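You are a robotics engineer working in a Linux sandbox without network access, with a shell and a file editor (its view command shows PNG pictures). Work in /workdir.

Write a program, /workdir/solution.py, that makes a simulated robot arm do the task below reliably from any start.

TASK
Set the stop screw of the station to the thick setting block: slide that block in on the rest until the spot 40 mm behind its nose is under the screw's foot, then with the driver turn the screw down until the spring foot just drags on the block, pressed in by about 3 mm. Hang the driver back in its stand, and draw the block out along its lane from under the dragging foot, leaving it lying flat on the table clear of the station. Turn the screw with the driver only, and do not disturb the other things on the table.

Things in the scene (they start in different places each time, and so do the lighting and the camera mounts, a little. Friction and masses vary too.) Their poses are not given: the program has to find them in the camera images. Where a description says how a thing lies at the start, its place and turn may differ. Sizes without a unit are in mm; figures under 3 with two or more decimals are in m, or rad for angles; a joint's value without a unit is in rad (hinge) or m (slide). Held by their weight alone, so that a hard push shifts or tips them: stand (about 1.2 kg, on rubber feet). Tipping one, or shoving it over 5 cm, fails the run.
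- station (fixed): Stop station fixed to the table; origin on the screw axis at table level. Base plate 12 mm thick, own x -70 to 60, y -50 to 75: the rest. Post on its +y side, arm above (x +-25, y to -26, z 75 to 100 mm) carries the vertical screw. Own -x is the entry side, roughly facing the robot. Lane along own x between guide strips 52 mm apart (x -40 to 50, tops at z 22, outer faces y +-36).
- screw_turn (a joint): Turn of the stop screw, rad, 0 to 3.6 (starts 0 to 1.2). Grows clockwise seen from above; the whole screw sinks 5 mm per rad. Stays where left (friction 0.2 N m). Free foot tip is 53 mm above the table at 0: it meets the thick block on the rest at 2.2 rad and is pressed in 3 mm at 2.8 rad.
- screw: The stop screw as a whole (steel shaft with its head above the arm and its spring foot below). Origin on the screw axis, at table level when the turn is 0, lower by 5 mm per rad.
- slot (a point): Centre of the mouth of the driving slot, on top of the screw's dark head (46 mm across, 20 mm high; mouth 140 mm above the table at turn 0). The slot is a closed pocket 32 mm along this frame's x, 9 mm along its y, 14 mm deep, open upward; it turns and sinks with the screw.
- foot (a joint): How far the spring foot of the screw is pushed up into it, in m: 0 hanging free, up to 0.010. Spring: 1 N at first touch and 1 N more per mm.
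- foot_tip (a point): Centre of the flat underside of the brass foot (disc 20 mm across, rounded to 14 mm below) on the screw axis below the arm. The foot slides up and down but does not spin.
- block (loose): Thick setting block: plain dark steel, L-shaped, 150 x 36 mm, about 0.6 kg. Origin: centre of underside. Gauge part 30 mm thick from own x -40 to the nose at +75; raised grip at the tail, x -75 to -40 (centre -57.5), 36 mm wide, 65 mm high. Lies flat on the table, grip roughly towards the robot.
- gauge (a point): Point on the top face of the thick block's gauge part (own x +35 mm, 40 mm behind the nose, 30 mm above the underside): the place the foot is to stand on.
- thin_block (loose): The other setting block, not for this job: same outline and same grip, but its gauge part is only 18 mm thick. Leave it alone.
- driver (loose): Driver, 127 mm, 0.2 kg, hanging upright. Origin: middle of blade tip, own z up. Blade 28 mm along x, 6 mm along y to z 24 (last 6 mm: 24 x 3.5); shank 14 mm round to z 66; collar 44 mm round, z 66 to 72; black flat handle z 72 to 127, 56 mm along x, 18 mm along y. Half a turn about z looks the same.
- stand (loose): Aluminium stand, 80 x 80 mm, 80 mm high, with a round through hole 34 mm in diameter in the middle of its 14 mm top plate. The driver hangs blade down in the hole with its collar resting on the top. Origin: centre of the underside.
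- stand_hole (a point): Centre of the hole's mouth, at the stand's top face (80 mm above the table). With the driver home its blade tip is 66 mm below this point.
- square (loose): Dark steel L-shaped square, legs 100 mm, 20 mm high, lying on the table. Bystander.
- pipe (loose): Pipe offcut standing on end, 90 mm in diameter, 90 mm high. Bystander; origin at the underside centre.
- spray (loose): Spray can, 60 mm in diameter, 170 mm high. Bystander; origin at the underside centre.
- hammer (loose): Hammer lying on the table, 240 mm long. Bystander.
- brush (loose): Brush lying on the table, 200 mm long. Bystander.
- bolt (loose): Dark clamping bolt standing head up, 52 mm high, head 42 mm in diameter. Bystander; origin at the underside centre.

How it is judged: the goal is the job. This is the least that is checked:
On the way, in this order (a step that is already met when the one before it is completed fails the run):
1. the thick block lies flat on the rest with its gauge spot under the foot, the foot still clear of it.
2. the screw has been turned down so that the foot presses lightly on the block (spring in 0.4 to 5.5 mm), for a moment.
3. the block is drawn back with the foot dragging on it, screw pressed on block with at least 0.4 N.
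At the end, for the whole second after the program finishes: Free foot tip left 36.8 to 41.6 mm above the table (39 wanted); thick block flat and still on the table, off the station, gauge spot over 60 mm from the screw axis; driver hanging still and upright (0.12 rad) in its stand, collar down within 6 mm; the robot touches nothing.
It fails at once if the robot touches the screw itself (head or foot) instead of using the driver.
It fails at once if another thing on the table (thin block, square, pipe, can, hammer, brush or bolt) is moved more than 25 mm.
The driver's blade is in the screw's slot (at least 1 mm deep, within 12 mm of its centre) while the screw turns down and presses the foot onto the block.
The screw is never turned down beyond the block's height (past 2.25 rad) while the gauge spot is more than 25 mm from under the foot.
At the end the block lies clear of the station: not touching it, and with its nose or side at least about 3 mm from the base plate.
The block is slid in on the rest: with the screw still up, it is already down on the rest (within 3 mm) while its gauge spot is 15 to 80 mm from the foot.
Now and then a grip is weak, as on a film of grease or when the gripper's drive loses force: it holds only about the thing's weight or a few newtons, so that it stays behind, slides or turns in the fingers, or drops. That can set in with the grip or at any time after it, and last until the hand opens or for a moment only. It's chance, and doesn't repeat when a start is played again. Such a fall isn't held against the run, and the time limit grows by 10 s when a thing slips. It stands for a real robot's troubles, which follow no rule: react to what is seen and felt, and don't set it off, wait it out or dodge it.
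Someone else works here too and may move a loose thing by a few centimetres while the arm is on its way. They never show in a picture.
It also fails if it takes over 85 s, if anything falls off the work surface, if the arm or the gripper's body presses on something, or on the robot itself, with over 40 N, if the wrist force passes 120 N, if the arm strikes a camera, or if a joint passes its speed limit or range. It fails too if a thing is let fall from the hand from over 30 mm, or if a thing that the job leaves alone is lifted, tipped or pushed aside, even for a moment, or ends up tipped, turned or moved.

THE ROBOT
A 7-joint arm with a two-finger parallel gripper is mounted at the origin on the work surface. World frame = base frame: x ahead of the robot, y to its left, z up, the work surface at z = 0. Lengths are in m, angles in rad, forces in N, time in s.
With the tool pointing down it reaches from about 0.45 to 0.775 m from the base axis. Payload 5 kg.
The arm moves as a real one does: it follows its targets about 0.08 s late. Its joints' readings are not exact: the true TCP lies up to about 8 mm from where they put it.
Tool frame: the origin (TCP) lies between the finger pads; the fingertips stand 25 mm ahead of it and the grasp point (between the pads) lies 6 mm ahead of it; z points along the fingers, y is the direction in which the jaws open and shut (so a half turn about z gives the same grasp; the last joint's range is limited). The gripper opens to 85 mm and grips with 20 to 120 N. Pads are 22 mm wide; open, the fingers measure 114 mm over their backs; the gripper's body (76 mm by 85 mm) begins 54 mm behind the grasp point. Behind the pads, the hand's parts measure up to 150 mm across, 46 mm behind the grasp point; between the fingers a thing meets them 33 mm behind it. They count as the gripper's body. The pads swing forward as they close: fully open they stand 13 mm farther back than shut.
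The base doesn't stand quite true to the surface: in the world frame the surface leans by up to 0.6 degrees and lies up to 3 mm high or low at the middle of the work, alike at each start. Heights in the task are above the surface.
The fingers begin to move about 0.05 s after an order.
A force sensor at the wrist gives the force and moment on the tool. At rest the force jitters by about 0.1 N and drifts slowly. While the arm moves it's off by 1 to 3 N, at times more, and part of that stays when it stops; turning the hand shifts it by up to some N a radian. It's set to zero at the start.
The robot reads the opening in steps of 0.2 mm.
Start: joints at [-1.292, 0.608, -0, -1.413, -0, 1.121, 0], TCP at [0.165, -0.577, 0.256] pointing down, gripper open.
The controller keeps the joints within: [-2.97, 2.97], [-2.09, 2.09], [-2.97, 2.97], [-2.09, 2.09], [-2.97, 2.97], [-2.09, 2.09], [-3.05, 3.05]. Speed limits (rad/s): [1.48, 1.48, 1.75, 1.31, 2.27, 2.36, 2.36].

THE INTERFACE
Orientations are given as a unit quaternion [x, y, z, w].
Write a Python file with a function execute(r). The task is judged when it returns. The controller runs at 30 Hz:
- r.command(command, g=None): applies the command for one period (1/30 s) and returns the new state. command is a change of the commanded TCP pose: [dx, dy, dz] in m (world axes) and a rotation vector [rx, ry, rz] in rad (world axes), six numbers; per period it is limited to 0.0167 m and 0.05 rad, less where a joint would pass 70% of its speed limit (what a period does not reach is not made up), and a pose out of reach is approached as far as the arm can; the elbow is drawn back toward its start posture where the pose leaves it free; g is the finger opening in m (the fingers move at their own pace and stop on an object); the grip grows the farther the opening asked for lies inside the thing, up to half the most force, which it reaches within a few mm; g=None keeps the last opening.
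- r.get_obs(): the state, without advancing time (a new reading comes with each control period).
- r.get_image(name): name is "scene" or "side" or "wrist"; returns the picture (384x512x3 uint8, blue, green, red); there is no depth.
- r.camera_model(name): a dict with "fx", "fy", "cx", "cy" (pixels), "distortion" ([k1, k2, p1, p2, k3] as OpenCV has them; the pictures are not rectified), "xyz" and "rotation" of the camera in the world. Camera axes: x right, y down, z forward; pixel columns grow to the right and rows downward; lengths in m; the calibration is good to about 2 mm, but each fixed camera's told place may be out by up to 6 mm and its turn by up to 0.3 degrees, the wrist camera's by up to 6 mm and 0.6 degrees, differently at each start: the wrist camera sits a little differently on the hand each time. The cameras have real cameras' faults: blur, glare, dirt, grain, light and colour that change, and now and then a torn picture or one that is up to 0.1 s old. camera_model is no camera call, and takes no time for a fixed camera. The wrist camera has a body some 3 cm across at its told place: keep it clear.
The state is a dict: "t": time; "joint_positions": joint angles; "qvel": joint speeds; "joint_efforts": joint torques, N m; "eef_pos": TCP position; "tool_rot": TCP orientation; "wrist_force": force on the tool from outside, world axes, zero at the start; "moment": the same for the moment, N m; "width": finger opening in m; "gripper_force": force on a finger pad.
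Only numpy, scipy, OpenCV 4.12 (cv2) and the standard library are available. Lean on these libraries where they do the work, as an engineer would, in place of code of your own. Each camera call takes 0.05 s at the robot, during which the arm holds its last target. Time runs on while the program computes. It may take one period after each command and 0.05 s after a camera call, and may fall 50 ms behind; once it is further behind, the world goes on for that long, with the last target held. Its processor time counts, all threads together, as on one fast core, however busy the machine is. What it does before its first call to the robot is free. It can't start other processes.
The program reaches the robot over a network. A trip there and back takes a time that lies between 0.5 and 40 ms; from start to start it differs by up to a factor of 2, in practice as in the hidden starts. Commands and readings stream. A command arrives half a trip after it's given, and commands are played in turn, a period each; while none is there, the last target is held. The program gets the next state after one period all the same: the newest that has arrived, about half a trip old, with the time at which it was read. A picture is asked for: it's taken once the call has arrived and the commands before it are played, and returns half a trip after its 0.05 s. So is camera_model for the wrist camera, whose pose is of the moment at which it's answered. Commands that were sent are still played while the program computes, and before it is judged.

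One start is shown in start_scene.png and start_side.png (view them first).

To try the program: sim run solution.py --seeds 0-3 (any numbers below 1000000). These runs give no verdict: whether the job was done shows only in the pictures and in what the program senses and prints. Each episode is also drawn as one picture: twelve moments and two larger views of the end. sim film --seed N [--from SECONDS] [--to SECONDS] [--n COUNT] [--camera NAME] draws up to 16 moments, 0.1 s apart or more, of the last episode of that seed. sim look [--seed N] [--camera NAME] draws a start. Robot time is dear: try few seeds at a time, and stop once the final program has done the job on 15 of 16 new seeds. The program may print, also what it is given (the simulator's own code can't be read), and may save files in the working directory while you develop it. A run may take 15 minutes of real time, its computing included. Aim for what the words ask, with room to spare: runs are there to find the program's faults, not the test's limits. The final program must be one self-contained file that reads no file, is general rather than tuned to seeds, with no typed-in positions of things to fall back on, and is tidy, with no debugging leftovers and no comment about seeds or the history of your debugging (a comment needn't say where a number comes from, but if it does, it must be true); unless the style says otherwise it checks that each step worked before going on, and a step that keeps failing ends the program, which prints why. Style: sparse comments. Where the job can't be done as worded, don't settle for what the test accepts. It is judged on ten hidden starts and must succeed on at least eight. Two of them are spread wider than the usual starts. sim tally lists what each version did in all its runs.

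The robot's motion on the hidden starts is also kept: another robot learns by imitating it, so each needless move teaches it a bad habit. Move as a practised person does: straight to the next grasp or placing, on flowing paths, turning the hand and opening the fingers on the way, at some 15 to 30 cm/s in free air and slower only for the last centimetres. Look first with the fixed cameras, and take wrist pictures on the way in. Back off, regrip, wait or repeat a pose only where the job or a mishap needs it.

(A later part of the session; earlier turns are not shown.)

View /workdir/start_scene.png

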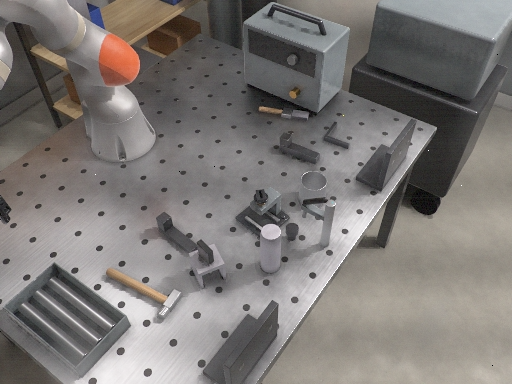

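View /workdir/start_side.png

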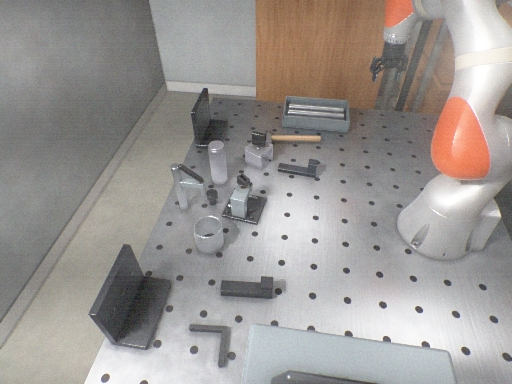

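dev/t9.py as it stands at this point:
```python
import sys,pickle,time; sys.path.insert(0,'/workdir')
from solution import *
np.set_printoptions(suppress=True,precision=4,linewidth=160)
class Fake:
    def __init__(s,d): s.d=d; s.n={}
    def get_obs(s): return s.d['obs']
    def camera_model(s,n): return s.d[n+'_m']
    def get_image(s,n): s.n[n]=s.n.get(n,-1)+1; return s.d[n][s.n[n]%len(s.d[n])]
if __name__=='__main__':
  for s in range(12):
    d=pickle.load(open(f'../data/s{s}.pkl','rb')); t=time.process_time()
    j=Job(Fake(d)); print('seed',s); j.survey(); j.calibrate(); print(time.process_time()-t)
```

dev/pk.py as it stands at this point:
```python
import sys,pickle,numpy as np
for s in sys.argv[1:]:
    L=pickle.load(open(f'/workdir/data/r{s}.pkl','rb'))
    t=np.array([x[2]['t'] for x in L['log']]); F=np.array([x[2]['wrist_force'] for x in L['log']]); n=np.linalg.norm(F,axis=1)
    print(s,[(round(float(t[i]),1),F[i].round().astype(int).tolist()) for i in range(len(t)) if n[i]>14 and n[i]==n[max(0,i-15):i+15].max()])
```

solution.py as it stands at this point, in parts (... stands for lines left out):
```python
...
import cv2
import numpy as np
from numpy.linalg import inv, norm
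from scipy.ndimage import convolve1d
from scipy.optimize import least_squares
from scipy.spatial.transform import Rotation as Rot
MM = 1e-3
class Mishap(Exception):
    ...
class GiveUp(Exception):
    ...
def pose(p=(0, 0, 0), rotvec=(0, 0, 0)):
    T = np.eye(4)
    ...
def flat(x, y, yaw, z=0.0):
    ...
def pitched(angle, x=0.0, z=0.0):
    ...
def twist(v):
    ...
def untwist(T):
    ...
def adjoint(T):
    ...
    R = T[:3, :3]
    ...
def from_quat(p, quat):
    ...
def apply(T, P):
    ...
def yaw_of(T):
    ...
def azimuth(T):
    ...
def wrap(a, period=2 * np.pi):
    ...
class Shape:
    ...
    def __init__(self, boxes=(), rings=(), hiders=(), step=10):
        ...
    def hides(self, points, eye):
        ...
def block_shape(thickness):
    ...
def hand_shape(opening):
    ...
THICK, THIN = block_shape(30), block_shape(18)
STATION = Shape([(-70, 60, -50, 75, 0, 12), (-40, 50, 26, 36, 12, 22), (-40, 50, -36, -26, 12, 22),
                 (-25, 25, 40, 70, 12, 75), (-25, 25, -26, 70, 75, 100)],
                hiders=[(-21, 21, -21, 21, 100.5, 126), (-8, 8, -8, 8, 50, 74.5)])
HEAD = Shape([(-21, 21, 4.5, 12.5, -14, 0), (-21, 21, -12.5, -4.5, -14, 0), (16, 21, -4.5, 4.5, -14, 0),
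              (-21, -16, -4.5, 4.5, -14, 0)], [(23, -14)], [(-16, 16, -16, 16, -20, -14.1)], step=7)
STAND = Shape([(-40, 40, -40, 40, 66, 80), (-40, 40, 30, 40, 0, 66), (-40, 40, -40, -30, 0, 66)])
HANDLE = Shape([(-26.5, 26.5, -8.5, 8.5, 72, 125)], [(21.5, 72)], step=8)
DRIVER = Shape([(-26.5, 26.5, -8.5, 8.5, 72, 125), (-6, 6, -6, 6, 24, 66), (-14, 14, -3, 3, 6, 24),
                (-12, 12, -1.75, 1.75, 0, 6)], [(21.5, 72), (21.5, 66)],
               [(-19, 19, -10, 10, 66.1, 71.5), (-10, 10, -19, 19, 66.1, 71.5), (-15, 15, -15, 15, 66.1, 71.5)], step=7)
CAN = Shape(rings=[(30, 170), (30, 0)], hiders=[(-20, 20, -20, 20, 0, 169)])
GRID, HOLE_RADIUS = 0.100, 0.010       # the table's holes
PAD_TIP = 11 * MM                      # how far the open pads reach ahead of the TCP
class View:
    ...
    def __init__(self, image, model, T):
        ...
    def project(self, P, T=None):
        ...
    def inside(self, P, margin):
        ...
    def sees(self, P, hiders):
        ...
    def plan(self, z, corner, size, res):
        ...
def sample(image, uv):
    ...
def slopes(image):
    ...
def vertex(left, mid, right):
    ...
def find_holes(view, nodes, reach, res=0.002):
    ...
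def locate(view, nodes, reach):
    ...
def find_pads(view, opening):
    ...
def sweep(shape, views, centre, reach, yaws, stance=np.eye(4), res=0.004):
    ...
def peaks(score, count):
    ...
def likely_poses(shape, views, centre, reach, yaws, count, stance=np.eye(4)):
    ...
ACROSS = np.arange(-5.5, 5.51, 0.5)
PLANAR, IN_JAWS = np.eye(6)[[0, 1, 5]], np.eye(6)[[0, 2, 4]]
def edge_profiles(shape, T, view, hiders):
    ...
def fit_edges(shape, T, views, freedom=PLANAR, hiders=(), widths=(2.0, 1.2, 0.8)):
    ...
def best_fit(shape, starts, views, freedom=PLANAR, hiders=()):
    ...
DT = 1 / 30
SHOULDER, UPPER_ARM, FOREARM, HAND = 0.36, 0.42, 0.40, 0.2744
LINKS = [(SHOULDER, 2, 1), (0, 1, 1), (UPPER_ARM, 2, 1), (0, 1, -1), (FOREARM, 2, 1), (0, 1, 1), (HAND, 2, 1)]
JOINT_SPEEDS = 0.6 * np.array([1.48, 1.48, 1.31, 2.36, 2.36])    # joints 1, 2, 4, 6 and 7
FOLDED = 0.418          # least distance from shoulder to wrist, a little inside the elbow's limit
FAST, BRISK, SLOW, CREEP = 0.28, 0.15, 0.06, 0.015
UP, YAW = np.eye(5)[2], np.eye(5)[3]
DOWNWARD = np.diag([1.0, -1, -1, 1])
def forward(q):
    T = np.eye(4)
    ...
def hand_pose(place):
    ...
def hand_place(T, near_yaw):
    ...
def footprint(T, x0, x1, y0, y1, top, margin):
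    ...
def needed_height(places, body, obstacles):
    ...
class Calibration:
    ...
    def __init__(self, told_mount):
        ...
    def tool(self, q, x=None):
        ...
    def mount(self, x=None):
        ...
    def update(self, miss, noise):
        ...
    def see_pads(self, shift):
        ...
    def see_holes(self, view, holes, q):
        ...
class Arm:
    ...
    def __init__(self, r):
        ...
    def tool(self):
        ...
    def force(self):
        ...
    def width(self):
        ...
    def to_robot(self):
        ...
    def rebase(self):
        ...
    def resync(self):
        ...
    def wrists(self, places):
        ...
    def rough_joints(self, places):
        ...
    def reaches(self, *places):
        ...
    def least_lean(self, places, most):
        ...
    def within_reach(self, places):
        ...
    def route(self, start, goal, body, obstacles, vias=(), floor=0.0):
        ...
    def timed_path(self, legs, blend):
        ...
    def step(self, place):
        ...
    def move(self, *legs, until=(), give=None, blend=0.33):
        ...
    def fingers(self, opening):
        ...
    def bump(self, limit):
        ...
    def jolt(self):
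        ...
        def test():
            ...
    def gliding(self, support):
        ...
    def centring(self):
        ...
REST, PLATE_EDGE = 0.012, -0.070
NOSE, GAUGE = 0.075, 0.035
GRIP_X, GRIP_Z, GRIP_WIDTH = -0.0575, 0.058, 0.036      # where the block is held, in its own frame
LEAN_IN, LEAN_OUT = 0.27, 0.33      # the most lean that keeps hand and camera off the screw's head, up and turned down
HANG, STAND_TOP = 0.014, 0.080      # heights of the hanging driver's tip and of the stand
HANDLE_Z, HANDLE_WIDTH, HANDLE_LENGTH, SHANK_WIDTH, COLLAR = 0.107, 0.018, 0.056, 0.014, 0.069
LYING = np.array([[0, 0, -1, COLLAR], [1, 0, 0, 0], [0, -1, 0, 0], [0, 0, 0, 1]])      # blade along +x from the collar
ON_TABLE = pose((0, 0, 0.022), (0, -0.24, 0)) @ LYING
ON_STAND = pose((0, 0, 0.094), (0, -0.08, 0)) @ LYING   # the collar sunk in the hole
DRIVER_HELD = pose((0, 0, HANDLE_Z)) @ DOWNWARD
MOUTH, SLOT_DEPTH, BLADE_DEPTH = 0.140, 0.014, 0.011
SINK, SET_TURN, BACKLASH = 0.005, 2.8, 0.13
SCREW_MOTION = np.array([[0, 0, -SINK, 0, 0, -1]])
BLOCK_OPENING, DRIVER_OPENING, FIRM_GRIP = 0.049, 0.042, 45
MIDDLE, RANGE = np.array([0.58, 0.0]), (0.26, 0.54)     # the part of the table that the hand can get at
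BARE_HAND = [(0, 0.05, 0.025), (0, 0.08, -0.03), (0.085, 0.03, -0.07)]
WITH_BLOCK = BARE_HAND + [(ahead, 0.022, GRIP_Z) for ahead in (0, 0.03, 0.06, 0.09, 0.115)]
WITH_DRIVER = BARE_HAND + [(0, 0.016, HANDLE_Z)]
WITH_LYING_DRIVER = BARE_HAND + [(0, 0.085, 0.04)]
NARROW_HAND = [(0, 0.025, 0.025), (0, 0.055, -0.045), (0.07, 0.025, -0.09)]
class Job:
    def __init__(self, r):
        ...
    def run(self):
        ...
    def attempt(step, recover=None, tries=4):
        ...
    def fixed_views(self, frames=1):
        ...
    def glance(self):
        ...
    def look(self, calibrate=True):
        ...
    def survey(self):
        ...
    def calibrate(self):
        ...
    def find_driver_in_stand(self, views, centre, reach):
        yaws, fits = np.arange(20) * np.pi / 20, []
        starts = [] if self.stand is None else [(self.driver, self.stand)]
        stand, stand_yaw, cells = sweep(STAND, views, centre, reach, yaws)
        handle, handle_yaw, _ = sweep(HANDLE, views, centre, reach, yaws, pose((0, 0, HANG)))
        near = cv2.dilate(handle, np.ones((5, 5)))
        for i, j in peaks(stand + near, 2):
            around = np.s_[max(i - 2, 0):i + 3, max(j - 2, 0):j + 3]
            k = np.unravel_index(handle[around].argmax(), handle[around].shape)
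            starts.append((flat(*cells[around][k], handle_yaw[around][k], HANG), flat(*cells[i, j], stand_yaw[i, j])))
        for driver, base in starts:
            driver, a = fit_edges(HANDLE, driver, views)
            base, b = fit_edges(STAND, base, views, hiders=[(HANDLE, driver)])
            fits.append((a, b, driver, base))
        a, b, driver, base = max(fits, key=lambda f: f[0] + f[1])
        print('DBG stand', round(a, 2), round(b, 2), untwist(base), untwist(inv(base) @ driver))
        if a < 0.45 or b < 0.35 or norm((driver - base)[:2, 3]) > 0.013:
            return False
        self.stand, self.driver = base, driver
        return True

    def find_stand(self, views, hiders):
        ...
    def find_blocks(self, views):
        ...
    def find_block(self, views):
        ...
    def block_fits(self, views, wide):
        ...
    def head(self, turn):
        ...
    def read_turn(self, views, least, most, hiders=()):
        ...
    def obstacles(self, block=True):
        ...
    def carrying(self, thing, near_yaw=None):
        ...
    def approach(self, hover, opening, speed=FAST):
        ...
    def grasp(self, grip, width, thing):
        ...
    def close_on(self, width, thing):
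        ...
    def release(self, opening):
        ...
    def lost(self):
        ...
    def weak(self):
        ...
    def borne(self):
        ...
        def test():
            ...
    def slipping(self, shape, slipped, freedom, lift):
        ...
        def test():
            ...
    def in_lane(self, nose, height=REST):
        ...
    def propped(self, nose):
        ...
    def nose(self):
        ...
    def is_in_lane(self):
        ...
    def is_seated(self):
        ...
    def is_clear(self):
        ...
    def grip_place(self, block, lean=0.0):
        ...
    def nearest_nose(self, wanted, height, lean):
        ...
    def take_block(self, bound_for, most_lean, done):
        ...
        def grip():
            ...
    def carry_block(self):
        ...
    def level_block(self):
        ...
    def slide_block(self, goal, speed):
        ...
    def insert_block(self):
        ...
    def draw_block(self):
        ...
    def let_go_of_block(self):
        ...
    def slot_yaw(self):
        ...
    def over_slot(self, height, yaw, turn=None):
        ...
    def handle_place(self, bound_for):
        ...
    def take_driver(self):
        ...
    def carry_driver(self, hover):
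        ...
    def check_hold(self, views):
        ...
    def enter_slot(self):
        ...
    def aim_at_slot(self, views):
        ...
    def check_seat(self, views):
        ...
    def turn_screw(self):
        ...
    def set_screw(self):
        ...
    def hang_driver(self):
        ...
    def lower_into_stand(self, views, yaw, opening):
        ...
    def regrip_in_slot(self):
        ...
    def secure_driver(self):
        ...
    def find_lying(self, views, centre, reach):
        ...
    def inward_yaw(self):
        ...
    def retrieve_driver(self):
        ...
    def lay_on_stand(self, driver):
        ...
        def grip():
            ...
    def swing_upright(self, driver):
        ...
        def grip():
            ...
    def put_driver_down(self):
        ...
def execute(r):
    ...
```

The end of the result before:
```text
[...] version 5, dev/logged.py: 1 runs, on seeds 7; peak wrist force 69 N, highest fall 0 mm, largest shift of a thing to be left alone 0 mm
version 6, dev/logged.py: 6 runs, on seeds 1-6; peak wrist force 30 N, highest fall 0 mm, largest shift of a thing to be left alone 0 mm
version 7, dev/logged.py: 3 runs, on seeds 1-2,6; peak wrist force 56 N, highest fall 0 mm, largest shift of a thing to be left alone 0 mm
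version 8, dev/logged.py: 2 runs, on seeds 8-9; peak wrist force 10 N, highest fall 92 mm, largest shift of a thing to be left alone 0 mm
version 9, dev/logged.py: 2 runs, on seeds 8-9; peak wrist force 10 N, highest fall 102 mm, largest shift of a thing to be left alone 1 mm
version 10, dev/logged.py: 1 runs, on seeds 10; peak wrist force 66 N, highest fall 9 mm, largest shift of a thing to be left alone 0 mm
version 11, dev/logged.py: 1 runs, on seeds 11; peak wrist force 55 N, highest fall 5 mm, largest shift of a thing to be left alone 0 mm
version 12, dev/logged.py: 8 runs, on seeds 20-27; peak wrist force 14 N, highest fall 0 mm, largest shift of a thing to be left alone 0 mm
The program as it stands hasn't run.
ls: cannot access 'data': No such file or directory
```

```bash
cd /workdir && cat -n solution.py | sed -n 727,865p
```

```bash
cd /workdir && cat -n solution.py | sed -n '1098,$p'; ls data
```

```text
   727	
   728	    def find_blocks(self, views):
   729	        """Finds the likeliest pair of a thick and a thin block."""
   730	        found = []
   731	        for shape in (THICK, THIN):
   732	            for T in likely_poses(shape, views, MIDDLE, RANGE, np.arange(-1.3, 1.31, 0.1), 3):
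   733	                if all(norm((T - other)[:2, 3]) > 0.06 for other in [self.station] + [f[0][0] for f in found]):
   734	                    starts = [T @ pose((0, y, 0)) for y in (-0.004, 0, 0.004)]
   735	                    found.append((best_fit(THICK, starts, views), best_fit(THIN, starts, views)))
   736	        pairs = [(a[0][1] + b[1][1], a[0][0], b[1][0]) for a in found for b in found if a is not b]
   737	        print('DBG blocks', np.sort([p[0] for p in pairs])[::-1][:3])
   738	        if not pairs or max(p[0] for p in pairs) < 1.1:
   739	            raise Mishap('the two blocks are not seen')
   740	        _, self.block, self.thin = max(pairs, key=lambda p: p[0])
   741	
   742	    def find_block(self, views):
   743	        """Finds the thick block again: near where it was, or else farther off and perhaps propped up by its nose."""
   744	        for wide in (True,) if self.block_lost else (False, True):
   745	            T, found = max(self.block_fits(views, wide), key=lambda f: f[1])
   746	            print('DBG block', wide, round(found, 2), untwist(inv(self.block) @ T) * 1e3)
   747	            if found > 0.56:
   748	                break
   749	        self.block_lost = found < 0.47
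   750	        if self.block_lost:
   751	            raise Mishap('the block is not seen')
   752	        self.block = T
   753	
   754	    def block_fits(self, views, wide):
   755	        hiders, nose = [(STATION, self.station), (HEAD, self.head(self.turn))], self.nose()
   756	        if norm(nose[:2]) < (0.2 if wide else 0.06):
   757	            noses = [x for x in np.arange(PLATE_EDGE, 0.07, 0.005) if wide or abs(x - nose[0]) < 0.03]
   758	            for starts in [self.in_lane(x) for x in noses if x > -0.03], [self.propped(x) for x in noses if x < 0.02]:
   759	                if starts:
   760	                    yield best_fit(THICK, starts, views, PLANAR, hiders)
   761	        if wide or not self.is_in_lane():
   762	            reach, spread = (0.14, 1.2) if wide else (0.06, 0.4)
   763	            yaws = yaw_of(self.block) + np.arange(-spread, spread + 0.01, 0.1)
   764	            starts = [T for T in likely_poses(THICK, views, self.block[:2, 3], reach, yaws, 3)
   765	                      if norm((T - self.thin)[:2, 3]) > 0.025]
   766	            yield best_fit(THICK, starts, views, PLANAR, hiders)
   767	            if wide:
   768	                tilted = [T @ pitched(-angle, -NOSE) for T in starts for angle in (0.08, 0.16, 0.24)]
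   769	                T, found = best_fit(THICK, tilted, views, np.vstack([PLANAR, (0, 0, NOSE, 0, -1, 0)]), hiders)
   770	                yield T, found - 0.04
   771	
   772	    def head(self, turn):
   773	        return self.station @ flat(0, 0, -turn, MOUTH - SINK * turn)
   774	
   775	    def read_turn(self, views, least, most, hiders=()):
   776	        starts = [self.head(turn) for turn in np.arange(least, most + 0.01, 0.15)]
   777	        T, found = best_fit(HEAD, starts, views, SCREW_MOTION, hiders)
   778	        print('DBG turn', round((MOUTH - T[2, 3]) / SINK, 3), round(found, 2))
   779	        if found < 0.35:
   780	            raise Mishap('the slot cannot be made out')
   781	        return (MOUTH - T[2, 3]) / SINK
   782	
   783	    def obstacles(self, block=True):
   784	        things = [footprint(self.station, -25, 25, -26, 70, 140, 2), footprint(self.station, -70, 60, -50, 75, 22, 2),
   785	                  footprint(self.stand, -40, 40, -40, 40, 80, 20), footprint(self.can, -30, 30, -30, 30, 170, 20),
   786	                  footprint(self.thin, -75, -40, -18, 18, 65, 20), footprint(self.thin, -75, 75, -18, 18, 18, 20)]
   787	        if self.driver_at == 'stand':
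   788	            things.append(footprint(self.stand, -22, 22, -22, 22, 141, 25))
   789	        if block:
   790	            things.append(footprint(self.block, -75, -40, -18, 18, 77, 10))
   791	        return things
   792	
   793	    # ---- holding
   794	
   795	    def carrying(self, thing, near_yaw=None):
   796	        """The place of the hand that brings the held thing to a pose."""
   797	        return hand_place(thing @ inv(self.held), self.arm.place[3] if near_yaw is None else near_yaw)
   798	
   799	    def approach(self, hover, opening, speed=FAST):
   800	        """Rises clear of what the fingers stand around, and goes to the hover place."""
   801	        arm = self.arm
   802	        start = arm.place
   803	        if norm((hover - start)[:2]) > 0.03 and start[2] < 0.14:
   804	            start = start + 0.05 * UP
   805	        arm.opening = opening
   806	        places = [start] + [place for place, _ in arm.route(start, hover, BARE_HAND, self.obstacles())]
   807	        arm.move(*[(place, speed) for place in places], blend=0.4)
   808	
   809	    def grasp(self, grip, width, thing):
   810	        arm = self.arm
   811	        if arm.move((grip + 0.05 * UP, BRISK), (grip + 0.008 * UP, BRISK), (grip, SLOW), until=[arm.bump(9)], blend=0.27):
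   812	            arm.move((arm.place + 0.02 * UP, BRISK))
   813	            raise Mishap(f'the fingers met something on the way to the {thing}')
   814	        self.close_on(width, thing)
   815	
   816	    def close_on(self, width, thing):
   817	        arm = self.arm
   818	        self.unloaded, self.gripped = arm.force[2], width
   819	        arm.fingers(width - 0.015)
   820	        if abs(arm.width - width) > 3 * MM:
   821	            arm.fingers(width + 0.02)
   822	            raise Mishap(f'the {thing} is not between the fingers')
   823	
   824	    def release(self, opening):
   825	        """Opens the fingers, looking meanwhile."""
   826	        arm = self.arm
   827	        arm.opening, self.held = opening, None
   828	        for _ in range(3):
   829	            arm.step(arm.place)
   830	        return self.look(calibrate=False)
   831	
   832	    def lost(self):
   833	        return self.arm.width < self.gripped - 5 * MM
   834	
   835	    def weak(self):
   836	        return max(state['gripper_force'] for state in self.arm.recent) < FIRM_GRIP
   837	
   838	    def borne(self):
   839	        """A test for the held thing bearing on something, once the hand has taken its weight."""
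   840	        taken = False
   841	
   842	        def test():
   843	            nonlocal taken
   844	            load = self.arm.force[2] - self.unloaded
   845	            taken = taken or load < 0
   846	            return taken and load > 3
   847	        return test
   848	
   849	    def slipping(self, shape, slipped, freedom, lift):
   850	        """A test that glances at the held thing once, after a lift, for whether it sits as in one of the slipped poses."""
   851	        height, done = self.arm.tool[2, 3] + lift, False
   852	
   853	        def test():
   854	            nonlocal done
   855	            if done or self.arm.tool[2, 3] < height:
   856	                return False
   857	            done, views = True, [self.glance()]
   858	            T = self.arm.tool @ self.held
   859	            fits = [fit_edges(shape, T @ change, views, freedom, widths=(1.2,)) for change in [np.eye(4), *slipped]]
   860	            F, found = max(fits, key=lambda f: f[1])
   861	            shift = norm(apply(F, shape.points) - apply(T, shape.points), axis=1).max()
   862	            print('DBG glance', np.round([f[1] for f in fits], 2), round(shift * 1e3, 1))
   863	            return shift > 7 * MM and found > fits[0][1] + 0.04
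   864	        return test
   865
```

```text
  1098	            self.station[:2, 3], self.turn = fit[:2, 3], self.turn - twisted
  1099	
  1100	    def check_seat(self, views):
  1101	        """The screw may only go down on the block: puts the block back if it has been moved."""
  1102	        self.find_block(views)
  1103	        if not self.is_seated():
  1104	            self.attempt(self.hang_driver, self.secure_driver)
  1105	            self.attempt(self.insert_block, self.let_go_of_block)
  1106	            raise Mishap('the block had been moved')
  1107	
  1108	    def turn_screw(self):
  1109	        arm, before = self.arm, self.turn
  1110	        yaw = arm.place[3]
  1111	        slack = wrap(yaw - yaw_of(self.head(before)), np.pi)
  1112	        span = SET_TURN - before + slack + BACKLASH * np.sign(SET_TURN - before)
  1113	        legs = [(self.over_slot(0.5 * MM - self.depth, yaw - share * span, before + share * (SET_TURN - before)), FAST)
  1114	                for share in np.linspace(0, 1, 16)[1:]]
  1115	        stopped = arm.move(*legs, until=[self.lost, arm.bump(35)], give=arm.centring())
  1116	        self.turn = before + (yaw - arm.place[3]) / span * (SET_TURN - before)
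  1117	        if stopped:
  1118	            raise Mishap('the driver slipped or jammed while turning')
  1119	        views = self.look(calibrate=False)
  1120	        hiders = [(DRIVER, arm.tool @ self.held)]
  1121	        self.turn = self.read_turn(views, min(before, SET_TURN) - 0.1, SET_TURN + 0.4, hiders)
  1122	        if abs(self.turn - SET_TURN) > 0.2:
  1123	            raise Mishap(f'the screw stands at {self.turn:.2f} rad')
  1124	
  1125	    def set_screw(self):
  1126	        if self.held is None:
  1127	            self.take_driver()
  1128	        if self.driver_at != 'slot':
  1129	            self.enter_slot()
  1130	        self.turn_screw()
  1131	
  1132	    def hang_driver(self):
  1133	        arm = self.arm
  1134	        if self.held is None:
  1135	            return
  1136	        if self.driver_at == 'slot' and self.weak():
  1137	            self.regrip_in_slot()
  1138	        yaw = arm.place[3] + np.clip((yaw_of(self.station) - arm.place[3]) / 2, -1.3, 1.3)
  1139	        yaw = np.clip(yaw, azimuth(self.stand) - 2.6, azimuth(self.stand) + 2.6)
  1140	        self.carry_driver(self.carrying(flat(*self.stand[:2, 3], yaw, STAND_TOP + 0.032), yaw))
  1141	        views = self.look()
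  1142	        self.check_hold(views)
  1143	        self.lower_into_stand(views, yaw, DRIVER_OPENING)
  1144	
  1145	    def lower_into_stand(self, views, yaw, opening):
  1146	        arm = self.arm
  1147	        self.find_stand(views, [(DRIVER, arm.tool @ self.held)])
  1148	        self.driver = flat(*self.stand[:2, 3], yaw, HANG)
  1149	        home, mouth = self.carrying(self.driver), STAND_TOP - HANG
  1150	        arm.move(*[(home + height * UP, speed) for height, speed in
  1151	                   [(mouth + 0.016, BRISK), (mouth + 3 * MM, SLOW), (mouth - 7 * MM, 0.03), (0.012, BRISK),
  1152	                    (4 * MM, SLOW), (0.6 * MM, CREEP)]], until=[self.lost, self.borne(), arm.bump(15)], blend=0.2)
  1153	        print('DBG hung', arm.place[2] - home[2])
  1154	        if self.lost() or arm.place[2] - home[2] > 0.035:
  1155	            raise Mishap('the blade did not go into the stand')
  1156	        views = self.release(opening)
  1157	        self.driver_at = 'stand' if self.find_driver_in_stand(views, self.stand[:2, 3], 0.02) else 'lost'
  1158	        if self.driver_at == 'lost':
  1159	            raise Mishap('the driver is not seen hanging')
  1160	
  1161	    def regrip_in_slot(self):
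  1162	        """Stands the driver on the slot's floor between the parted fingers and takes hold afresh."""
  1163	        arm = self.arm
  1164	        self.held, yaw = DRIVER_HELD, arm.place[3]
  1165	        arm.fingers(0.032)
  1166	        arm.move((self.over_slot(-SLOT_DEPTH, yaw + wrap(yaw_of(self.head(self.turn)) - yaw, np.pi)), SLOW), blend=0.2)
  1167	        arm.fingers(0.0)
  1168	        self.depth = BLADE_DEPTH
  1169	
  1170	    def secure_driver(self):
  1171	        """After a mishap, leaves the driver firmly held or hanging in its stand."""
  1172	        arm = self.arm
  1173	        if self.held is not None and not self.lost():
  1174	            if self.driver_at == 'slot':
  1175	                self.regrip_in_slot()
  1176	            elif self.driver_at == 'stand':
  1177	                low = min(arm.place[2], HANG + HANDLE_Z + 0.012)
  1178	                arm.move((np.r_[self.stand[:2, 3], low, arm.place[3:]], 0.02), until=[self.borne()], blend=0.2)
  1179	                self.held = None
  1180	                arm.fingers(DRIVER_OPENING)
  1181	            else:
  1182	                arm.move((arm.place + 0.015 * UP, BRISK))
  1183	        if self.held is not None and self.lost():
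  1184	            self.held, self.driver_at = None, 'lost'
  1185	        if self.driver_at == 'lost':
  1186	            self.attempt(self.retrieve_driver, self.put_driver_down, tries=3)
  1187	
  1188	    # ---- a fallen driver: it is laid on the stand, taken again with the hand aslant, and swung upright
  1189	
  1190	    def find_lying(self, views, centre, reach):
  1191	        hiders, yaws = [(STAND, self.stand), (STATION, self.station)], np.arange(48) * np.pi / 24
  1192	        T, found = max(best_fit(DRIVER, likely_poses(DRIVER, views, centre, reach, yaws, 4, ON_TABLE), views,
  1193	                                PLANAR @ adjoint(ON_TABLE), hiders),
  1194	                       best_fit(DRIVER, likely_poses(DRIVER, views, self.stand[:2, 3], 0.025, yaws, 2, ON_STAND), views,
  1195	                                np.eye(6), hiders), key=lambda f: f[1])
  1196	        print('DBG lying', round(found, 2), apply(T, (0, 0, COLLAR)), T[:3, 2])
  1197	        if found < 0.45:
  1198	            raise Mishap('the fallen driver is not seen')
  1199	        return T
  1200	
  1201	    def inward_yaw(self):
  1202	        """The heading from the stand in which a slanting hand has room: toward the middle and the base."""
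  1203	        return azimuth(self.stand) - np.sign(self.stand[1, 3]) * 2.1
  1204	
  1205	    def retrieve_driver(self):
  1206	        arm, centre = self.arm, self.arm.place[:2]
  1207	        self.approach(np.r_[centre, max(arm.place[2], 0.25), arm.place[3], 0], 0.085, BRISK)
  1208	        for _ in range(15):     # it may still be tumbling
  1209	            arm.step(arm.place)
  1210	        views = self.look()
  1211	        if self.find_driver_in_stand(views, self.stand[:2, 3], 0.04):
  1212	            self.driver_at = 'stand'
  1213	            return
  1214	        self.find_stand(views, [])
  1215	        driver = self.find_lying(views, centre, 0.28)
  1216	        if driver[2, 3] < STAND_TOP:
  1217	            driver = self.lay_on_stand(driver)
  1218	        self.swing_upright(driver)
  1219	
  1220	    def lay_on_stand(self, driver):
  1221	        arm = self.arm
  1222	
  1223	        def grip():
  1224	            shank, heading = apply(driver, (0, 0, 0.047)), np.arctan2(driver[1, 2], driver[0, 2])
  1225	            places = np.array([np.r_[shank, yaw, 0] + 0.014 * UP for yaw in heading + np.pi * np.arange(-1, 2)
  1226	                               if abs(azimuth(driver) - yaw) < 2.8])
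  1227	            need = needed_height(places, NARROW_HAND, [(*thing[:4], 0) for thing in self.obstacles()])
  1228	            if need.min() > places[0, 2] + 0.014 or norm(shank[:2]) > 0.79:
  1229	                raise GiveUp('the driver has fallen where the hand cannot get at it')
  1230	            return places[np.argmin(need + 0.001 * np.abs(places[:, 3] - arm.place[3]))]
  1231	
  1232	        self.approach(grip() + 0.12 * UP, 0.032)
  1233	        driver = self.find_lying(self.look(), apply(driver, (0, 0, COLLAR))[:2], 0.04)
  1234	        self.grasp(grip(), SHANK_WIDTH, 'driver')
  1235	        self.held = inv(hand_pose(arm.place)) @ driver
  1236	        driver = flat(*self.stand[:2, 3], self.inward_yaw() + np.pi) @ ON_STAND
  1237	        goal, lifted = self.carrying(driver, azimuth(self.stand)), arm.place + 0.1 * UP
  1238	        arm.move((lifted, BRISK), *arm.route(lifted, goal + 0.04 * UP, WITH_LYING_DRIVER, self.obstacles()),
  1239	                 (goal + 0.01 * UP, SLOW), (goal + 2 * MM * UP, CREEP), until=[self.lost, self.borne(), arm.bump(15)])
  1240	        if self.lost() or norm((arm.place - goal)[:3]) > 0.01:
  1241	            raise Mishap('the driver slipped or met something on the way to the stand')
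  1242	        self.held = None
  1243	        arm.fingers(0.032)
  1244	        return driver
  1245	
  1246	    def swing_upright(self, driver):
  1247	        arm = self.arm
  1248	
  1249	        def grip():
  1250	            yaw = azimuth(self.stand) + wrap(np.arctan2(-driver[1, 2], -driver[0, 2]) - azimuth(self.stand))
  1251	            return np.r_[apply(driver, (0, 0, 0.108))[:2], STAND_TOP + 0.025, yaw, -0.8]
  1252	
  1253	        arm.move((arm.place + 0.06 * UP, BRISK))
  1254	        self.approach(grip() + 0.07 * UP, 0.08, BRISK)
  1255	        driver = self.find_lying(self.look(), self.stand[:2, 3], 0.04)
  1256	        self.grasp(grip(), HANDLE_LENGTH, 'driver')
  1257	        self.held = inv(hand_pose(arm.place)) @ driver
  1258	        yaw = self.inward_yaw()
  1259	        driver_yaw = yaw - np.sign(self.held[1, 0]) * np.pi / 2
  1260	        hover = self.carrying(flat(*self.stand[:2, 3], driver_yaw, STAND_TOP + 0.035), yaw)
  1261	        if arm.move((arm.place + 0.06 * UP, BRISK), (hover, BRISK), until=[self.lost, arm.bump(15)]):
  1262	            raise Mishap('the driver slipped or met something while being swung upright')
  1263	        views, T = self.look(), arm.tool @ self.held
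  1264	        starts = [T @ pose((0, 0, 0.1), (angle, 0, 0)) @ pose((0, 0, -0.1)) for angle in np.arange(-0.2, 0.21, 0.05)]
  1265	        fit, found = best_fit(DRIVER, starts, views, np.eye(6)[[1, 2, 3]])
  1266	        print('DBG upright', round(found, 2), untwist(inv(T) @ fit) * 1e3)
  1267	        self.held = inv(arm.tool) @ fit
  1268	        self.lower_into_stand(views, driver_yaw, 0.08)
  1269	        arm.move((arm.place + 0.08 * UP, BRISK))
  1270	
  1271	    def put_driver_down(self):
  1272	        arm = self.arm
  1273	        if self.held is not None and not self.lost():
  1274	            arm.move((np.r_[arm.place[:2], 0.03, arm.place[3:]], 0.035),
  1275	                     until=[self.lost, lambda: arm.force[2] - self.unloaded > 3])
  1276	            arm.fingers(self.gripped + 0.02)
  1277	        self.held = None
  1278	
  1279	
  1280	def execute(r):
  1281	    try:
  1282	        Job(r).run()
  1283	    except GiveUp as reason:
  1284	        print('Stopped:', reason)
e1.pkl
e7.pkl
r1.pkl
r10.pkl
r11.pkl
r2.pkl
r20.pkl
r21.pkl
r22.pkl
r23.pkl
r24.pkl
r25.pkl
r26.pkl
r27.pkl
r3.pkl
r4.pkl
r5.pkl
r6.pkl
r7.pkl
r8.pkl
r9.pkl
s0.pkl
s1.pkl
s10.pkl
s11.pkl
s2.pkl
s3.pkl
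s4.pkl
s5.pkl
s6.pkl
s7.pkl
s8.pkl
s9.pkl
```

```bash
cd /workdir && python3 - <<'P'
s=open('solution.py').read()
old="""        for driver, base in starts:
            driver, a = fit_edges(HANDLE, driver, views)
            base, b = fit_edges(STAND, base, views, hiders=[(HANDLE, driver)])
            fits.append((a, b, driver, base))
"""
new="""        for driver, base in starts:
            driver, a = fit_edges(HANDLE, driver, views)
            hiders = [(HANDLE, driver)]
            base, b = fit_edges(STAND, base, views, PLANAR, hiders)
            if a > 0.45 and b < 0.5:
                centred = [flat(*driver[:2, 3], yaw) for yaw in yaws]
                base, b = max((base, b), best_fit(STAND, centred, views, PLANAR, hiders), key=lambda f: f[1])
            fits.append((a, b, driver, base))
"""
assert old in s
open('solution.py','w').write(s.replace(old,new))
P
cd dev; cat > t20.py <<'P'
from t9 import *
for s in [1,2,3,4,5,6,7,8,9,10,11,20,21,22,23,24,25,26,27]:
    L=pickle.load(open(f'../data/r{s}.pkl','rb'))
    for off in ([0,4,8,12] if s==25 else [0]):
        p=L['pics'][off:off+4]
        d={'obs':p[0][2],'scene':[x[1] for x in p if x[0]=='scene'],'side':[x[1] for x in p if x[0]=='side'],'scene_m':L['scene'],'side_m':L['side'],'wrist_m':L['wrist']}
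        t=time.process_time(); j=Job(Fake(d)); print('seed',s)
        try: j.survey()
        except Mishap as e: print('FAIL',e)
        print('   time %.2f'%(time.process_time()-t), 'final stand', untwist(L['vars']['stand'])[[0,1,5]])
P
python3 t20.py | grep -v 'DBG turn' ; python3 - <<'P'
import pickle
for s in (21,27):
    L=pickle.load(open(f'/workdir/data/r{s}.pkl','rb'))
    for t,x in L['out']: print(s,round(t,1),x)
P
```

```text
seed 1
DBG stand 0.71 0.57 [ 0.648  -0.2885  0.      0.      0.      2.7687] [ 0.0002 -0.0003  0.014  -0.     -0.     -1.7405]
DBG blocks [1.5342 1.1302 1.116 ]
   time 0.57 final stand [ 0.6477 -0.29    2.7833]
seed 2
DBG stand 0.69 0.52 [0.5436 0.428  0.     0.     0.     0.4608] [-0.0004  0.0003  0.014   0.      0.      2.6363]
DBG blocks [1.54   1.1974 1.1877]
   time 0.57 final stand [0.5433 0.4274 0.4666]
seed 3
DBG stand 0.73 0.6 [ 0.5434 -0.2101  0.      0.      0.      2.9179] [-0.0004  0.0012  0.014  -0.     -0.     -1.9491]
DBG blocks [1.4668 1.1988 1.1172]
   time 0.55 final stand [ 0.543  -0.2107  1.3535]
seed 4
DBG stand 0.79 0.71 [0.6001 0.344  0.     0.     0.     0.4616] [ 0.0014 -0.0011  0.014   0.      0.     -0.0205]
DBG blocks [1.5543 1.2437 1.1673]
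   time 0.58 final stand [0.602  0.3435 0.4873]
seed 5
DBG stand 0.7 0.58 [ 0.5278 -0.2807  0.      0.      0.      2.7348] [ 0.0001  0.      0.014   0.      0.     -0.3445]
DBG blocks [1.4295 1.1955]
   time 0.53 final stand [ 0.5273 -0.2803  2.7535]
seed 6
DBG stand 0.78 0.52 [0.6509 0.2685 0.     0.     0.     2.7102] [-0.0021  0.0004  0.014  -0.     -0.     -2.3634]
DBG blocks [1.4669 1.1496 1.1242]
   time 0.56 final stand [0.6535 0.2714 2.6459]
seed 7
DBG stand 0.73 0.57 [0.5273 0.3155 0.     0.     0.     0.4941] [-0.0002 -0.0004  0.014   0.      0.      1.7362]
DBG blocks [1.4744 1.1258 1.1205]
   time 0.55 final stand [0.5273 0.3155 0.5047]
seed 8
DBG stand 0.64 0.53 [0.6023 0.3586 0.     0.     0.     2.912 ] [-0.0002 -0.0009  0.014   0.      0.     -1.4328]
DBG blocks [1.4432 1.1745]
   time 0.59 final stand [0.603  0.3591 2.8999]
seed 9
DBG stand 0.64 0.5 [0.5735 0.4432 0.     0.     0.     2.9891] [ 0.0008 -0.0005  0.014  -0.     -0.     -2.0335]
DBG blocks [1.6127 1.2873]
   time 0.52 final stand [0.5736 0.4437 2.9598]
seed 10
DBG stand 0.68 0.58 [0.6372 0.2695 0.     0.     0.     2.7852] [ 0.0007 -0.0003  0.014   0.      0.      0.0589]
DBG blocks [1.5927 1.233  1.165 ]
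   time 0.57 final stand [0.6377 0.2692 2.8031]
seed 11
DBG stand 0.69 0.54 [0.577  0.4088 0.     0.     0.     0.2454] [0.0005 0.0006 0.014  0.     0.     1.9058]
DBG blocks [1.5219 1.2193 1.1824]
   time 0.53 final stand [0.5777 0.4088 0.2343]
seed 20
DBG stand 0.72 0.62 [0.5553 0.2257 0.     0.     0.     0.3093] [-0.0002  0.0001  0.014   0.      0.      0.6181]
DBG blocks [1.4864 1.1488 1.0858]
   time 0.52 final stand [0.5559 0.2252 0.3135]
seed 21
DBG stand 0.72 0.53 [ 0.6155 -0.3509  0.      0.      0.      2.8588] [-0.0003  0.0001  0.014   0.      0.     -0.7091]
DBG blocks [1.3371 1.0656 1.0367]
   time 0.56 final stand [ 0.6157 -0.3514  2.8605]
seed 22
DBG stand 0.74 0.51 [ 0.5879 -0.2988  0.      0.      0.      3.0541] [ 0.0001  0.0002  0.014  -0.     -0.     -2.6327]
DBG blocks [1.407  1.151  1.1267]
   time 0.53 final stand [ 0.5881 -0.2993  3.0675]
seed 23
DBG stand 0.72 0.61 [0.6194 0.2104 0.     0.     0.     0.0447] [-0.0009  0.0013  0.014   0.      0.      1.3471]
DBG blocks [1.5047 1.1722 1.1195]
   time 0.52 final stand [0.6197 0.2103 0.0504]
seed 24
DBG stand 0.76 0.53 [0.6372 0.2924 0.     0.     0.     2.7301] [ 0.0001  0.0009  0.014   0.      0.     -1.3614]
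DBG blocks [1.5832 1.1836 1.1827]
   time 0.57 final stand [0.6374 0.2911 2.6867]
seed 25
DBG stand 0.7 0.5 [0.5852 0.4114 0.     0.     0.     0.1226] [-0.0019 -0.0001  0.014   0.      0.      0.0291]
DBG blocks [1.4682 1.0967 1.0926]
   time 0.66 final stand [0.5849 0.4092 0.1191]
seed 25
DBG stand 0.7 0.49 [0.5851 0.4116 0.     0.     0.     0.1234] [-0.0019 -0.0002  0.014   0.      0.      0.028 ]
DBG blocks [1.4701 1.0954 1.0908]
   time 0.64 final stand [0.5849 0.4092 0.1191]
seed 25
DBG stand 0.69 0.49 [0.5852 0.4115 0.     0.     0.     0.1243] [-0.0019 -0.0003  0.014   0.      0.      0.026 ]
DBG blocks [1.4671 1.0912 1.086 ]
   time 0.65 final stand [0.5849 0.4092 0.1191]
seed 25
DBG stand 0.69 0.49 [0.5853 0.4115 0.     0.     0.     0.1221] [-0.0019 -0.0001  0.014   0.      0.      0.0281]
DBG blocks [1.4671 1.0929 1.0874]
   time 0.65 final stand [0.5849 0.4092 0.1191]
seed 26
DBG stand 0.71 0.65 [ 0.5614 -0.2138  0.      0.      0.      0.0524] [-0.0012  0.0009  0.014   0.      0.      1.3083]
DBG blocks [1.5983 1.2014 1.1718]
   time 0.57 final stand [ 0.5617 -0.2134  0.0573]
seed 27
DBG stand 0.63 0.54 [0.6057 0.3652 0.     0.     0.     0.2648] [-0.0009  0.0011  0.014   0.      0.      0.8174]
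DBG blocks [1.4814 1.1739 1.094 ]
   time 0.57 final stand [0.6055 0.3648 0.2622]
21 0.5 DBG stand 0.72 0.53 [ 0.6155 -0.3509  0.      0.      0.      2.8588] [-0.0003  0.0001  0.014   0.      0.     -0.7091]
21 0.7 DBG blocks [1.3371 1.0656 1.0367]
21 0.7 DBG turn 0.518 0.66
21 4.5 DBG block False 0.64 [ 0.3735 -0.3522  0.      0.      0.      0.6629]
21 6.1 DBG glance [0.7  0.6  0.54 0.52 0.48] 0.4
21 9.3 DBG block False 0.49 [ 1.7593 -0.3996  0.      0.      0.     -6.8827]
21 9.5 DBG block True 0.49 [ 1.7593 -0.3996  0.      0.      0.     -6.8827]
21 12.3 DBG stand 0.7 0.52 [ 0.616  -0.3513  0.      0.      0.      2.8545] [-0.      0.0002  0.014   0.      0.     -0.6968]
21 13.8 set_screw: the driver slipped or met something on the way
21 15.2 DBG stand 0.67 0.51 [ 0.6158 -0.351   0.      0.      0.      2.856 ] [-0.0001  0.0002  0.014   0.      0.     -0.6812]
21 16.9 DBG glance [0.55 0.48 0.45 0.43] 1.4
21 18.8 DBG hold 0.58 [ 0.7726 -0.2509 -9.2567]
21 18.8 DBG block False 0.62 [-1.6303  0.267   0.      0.      0.      2.4421]
21 18.8 DBG turn 0.469 0.68
21 18.8 DBG aim 0.75 -0.2 0.1 0.011
21 20.1 DBG depth 0.01100000000000001
21 22.5 DBG turn 2.826 0.61
21 23.2 DBG glance [0.62 0.62 0.61 0.59] 5.4
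21 24.8 DBG hold 0.57 [0.6375 1.4044 5.7025]
21 24.8 DBG empty stand 0.56 [0.3592 0.5058 0.     0.     0.     2.9851]
21 26.4 DBG hung 0.0006000000000000033
21 26.6 DBG stand 0.63 0.57 [ 0.6157 -0.3514  0.      0.      0.      2.8605] [ 0.0001  0.0001  0.014  -0.     -0.     -2.9478]
21 28.8 DBG block False 0.59 [ 0.2944 -0.5827  0.      0.      0.     -2.7653]
21 32.1 DBG block False 0.6 [0.8567 0.3986 0.     0.     0.     9.7604]
27 0.6 DBG stand 0.63 0.54 [0.6057 0.3652 0.     0.     0.     0.2648] [-0.0009  0.0011  0.014   0.      0.      0.8174]
27 0.7 DBG blocks [1.4814 1.1739 1.094 ]
27 0.7 DBG turn 0.974 0.63
27 3.3 DBG block False 0.74 [-26.0549  19.1844   0.       0.       0.      -1.9705]
27 5.0 DBG glance [0.7  0.7  0.6  0.42 0.32] 5.9
27 7.7 DBG block False 0.66 [  0.7716  -0.9486   0.       0.       0.     -12.0733]
27 10.1 DBG stand 0.62 0.63 [0.6055 0.3651 0.     0.     0.     0.2574] [-0.0004 -0.0001  0.014   0.      0.      0.833 ]
27 11.8 DBG glance [0.56 0.49 0.4  0.38] 0.6
27 14.1 DBG hold 0.57 [ 1.0956  1.9143 -6.5668]
27 14.2 DBG block False 0.68 [-1.1377  0.4922  0.      0.      0.      1.1506]
27 14.2 DBG turn 0.951 0.59
27 14.2 DBG aim 0.67 -0.9 0.9 -0.009
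27 15.5 DBG depth 0.01100000000000001
27 17.4 DBG turn 2.864 0.6
27 18.0 DBG glance [0.63 0.59 0.52 0.49] 0.7
27 20.0 DBG hold 0.55 [  0.2178  -0.0385 -16.3527]
27 20.1 DBG empty stand 0.53 [-0.1125  0.0846  0.      0.      0.      2.5296]
27 21.6 DBG hung 0.0006000000000000033
27 21.9 DBG stand 0.61 0.54 [0.6055 0.3648 0.     0.     0.     0.2622] [-0.0001  0.0005  0.014   0.      0.     -0.2132]
27 24.2 DBG block False 0.7 [ 0.526  -0.0623  0.      0.      0.      1.4786]
27 28.4 DBG block False 0.69 [ 1.0135  0.5797  0.      0.      0.     11.4462]
```

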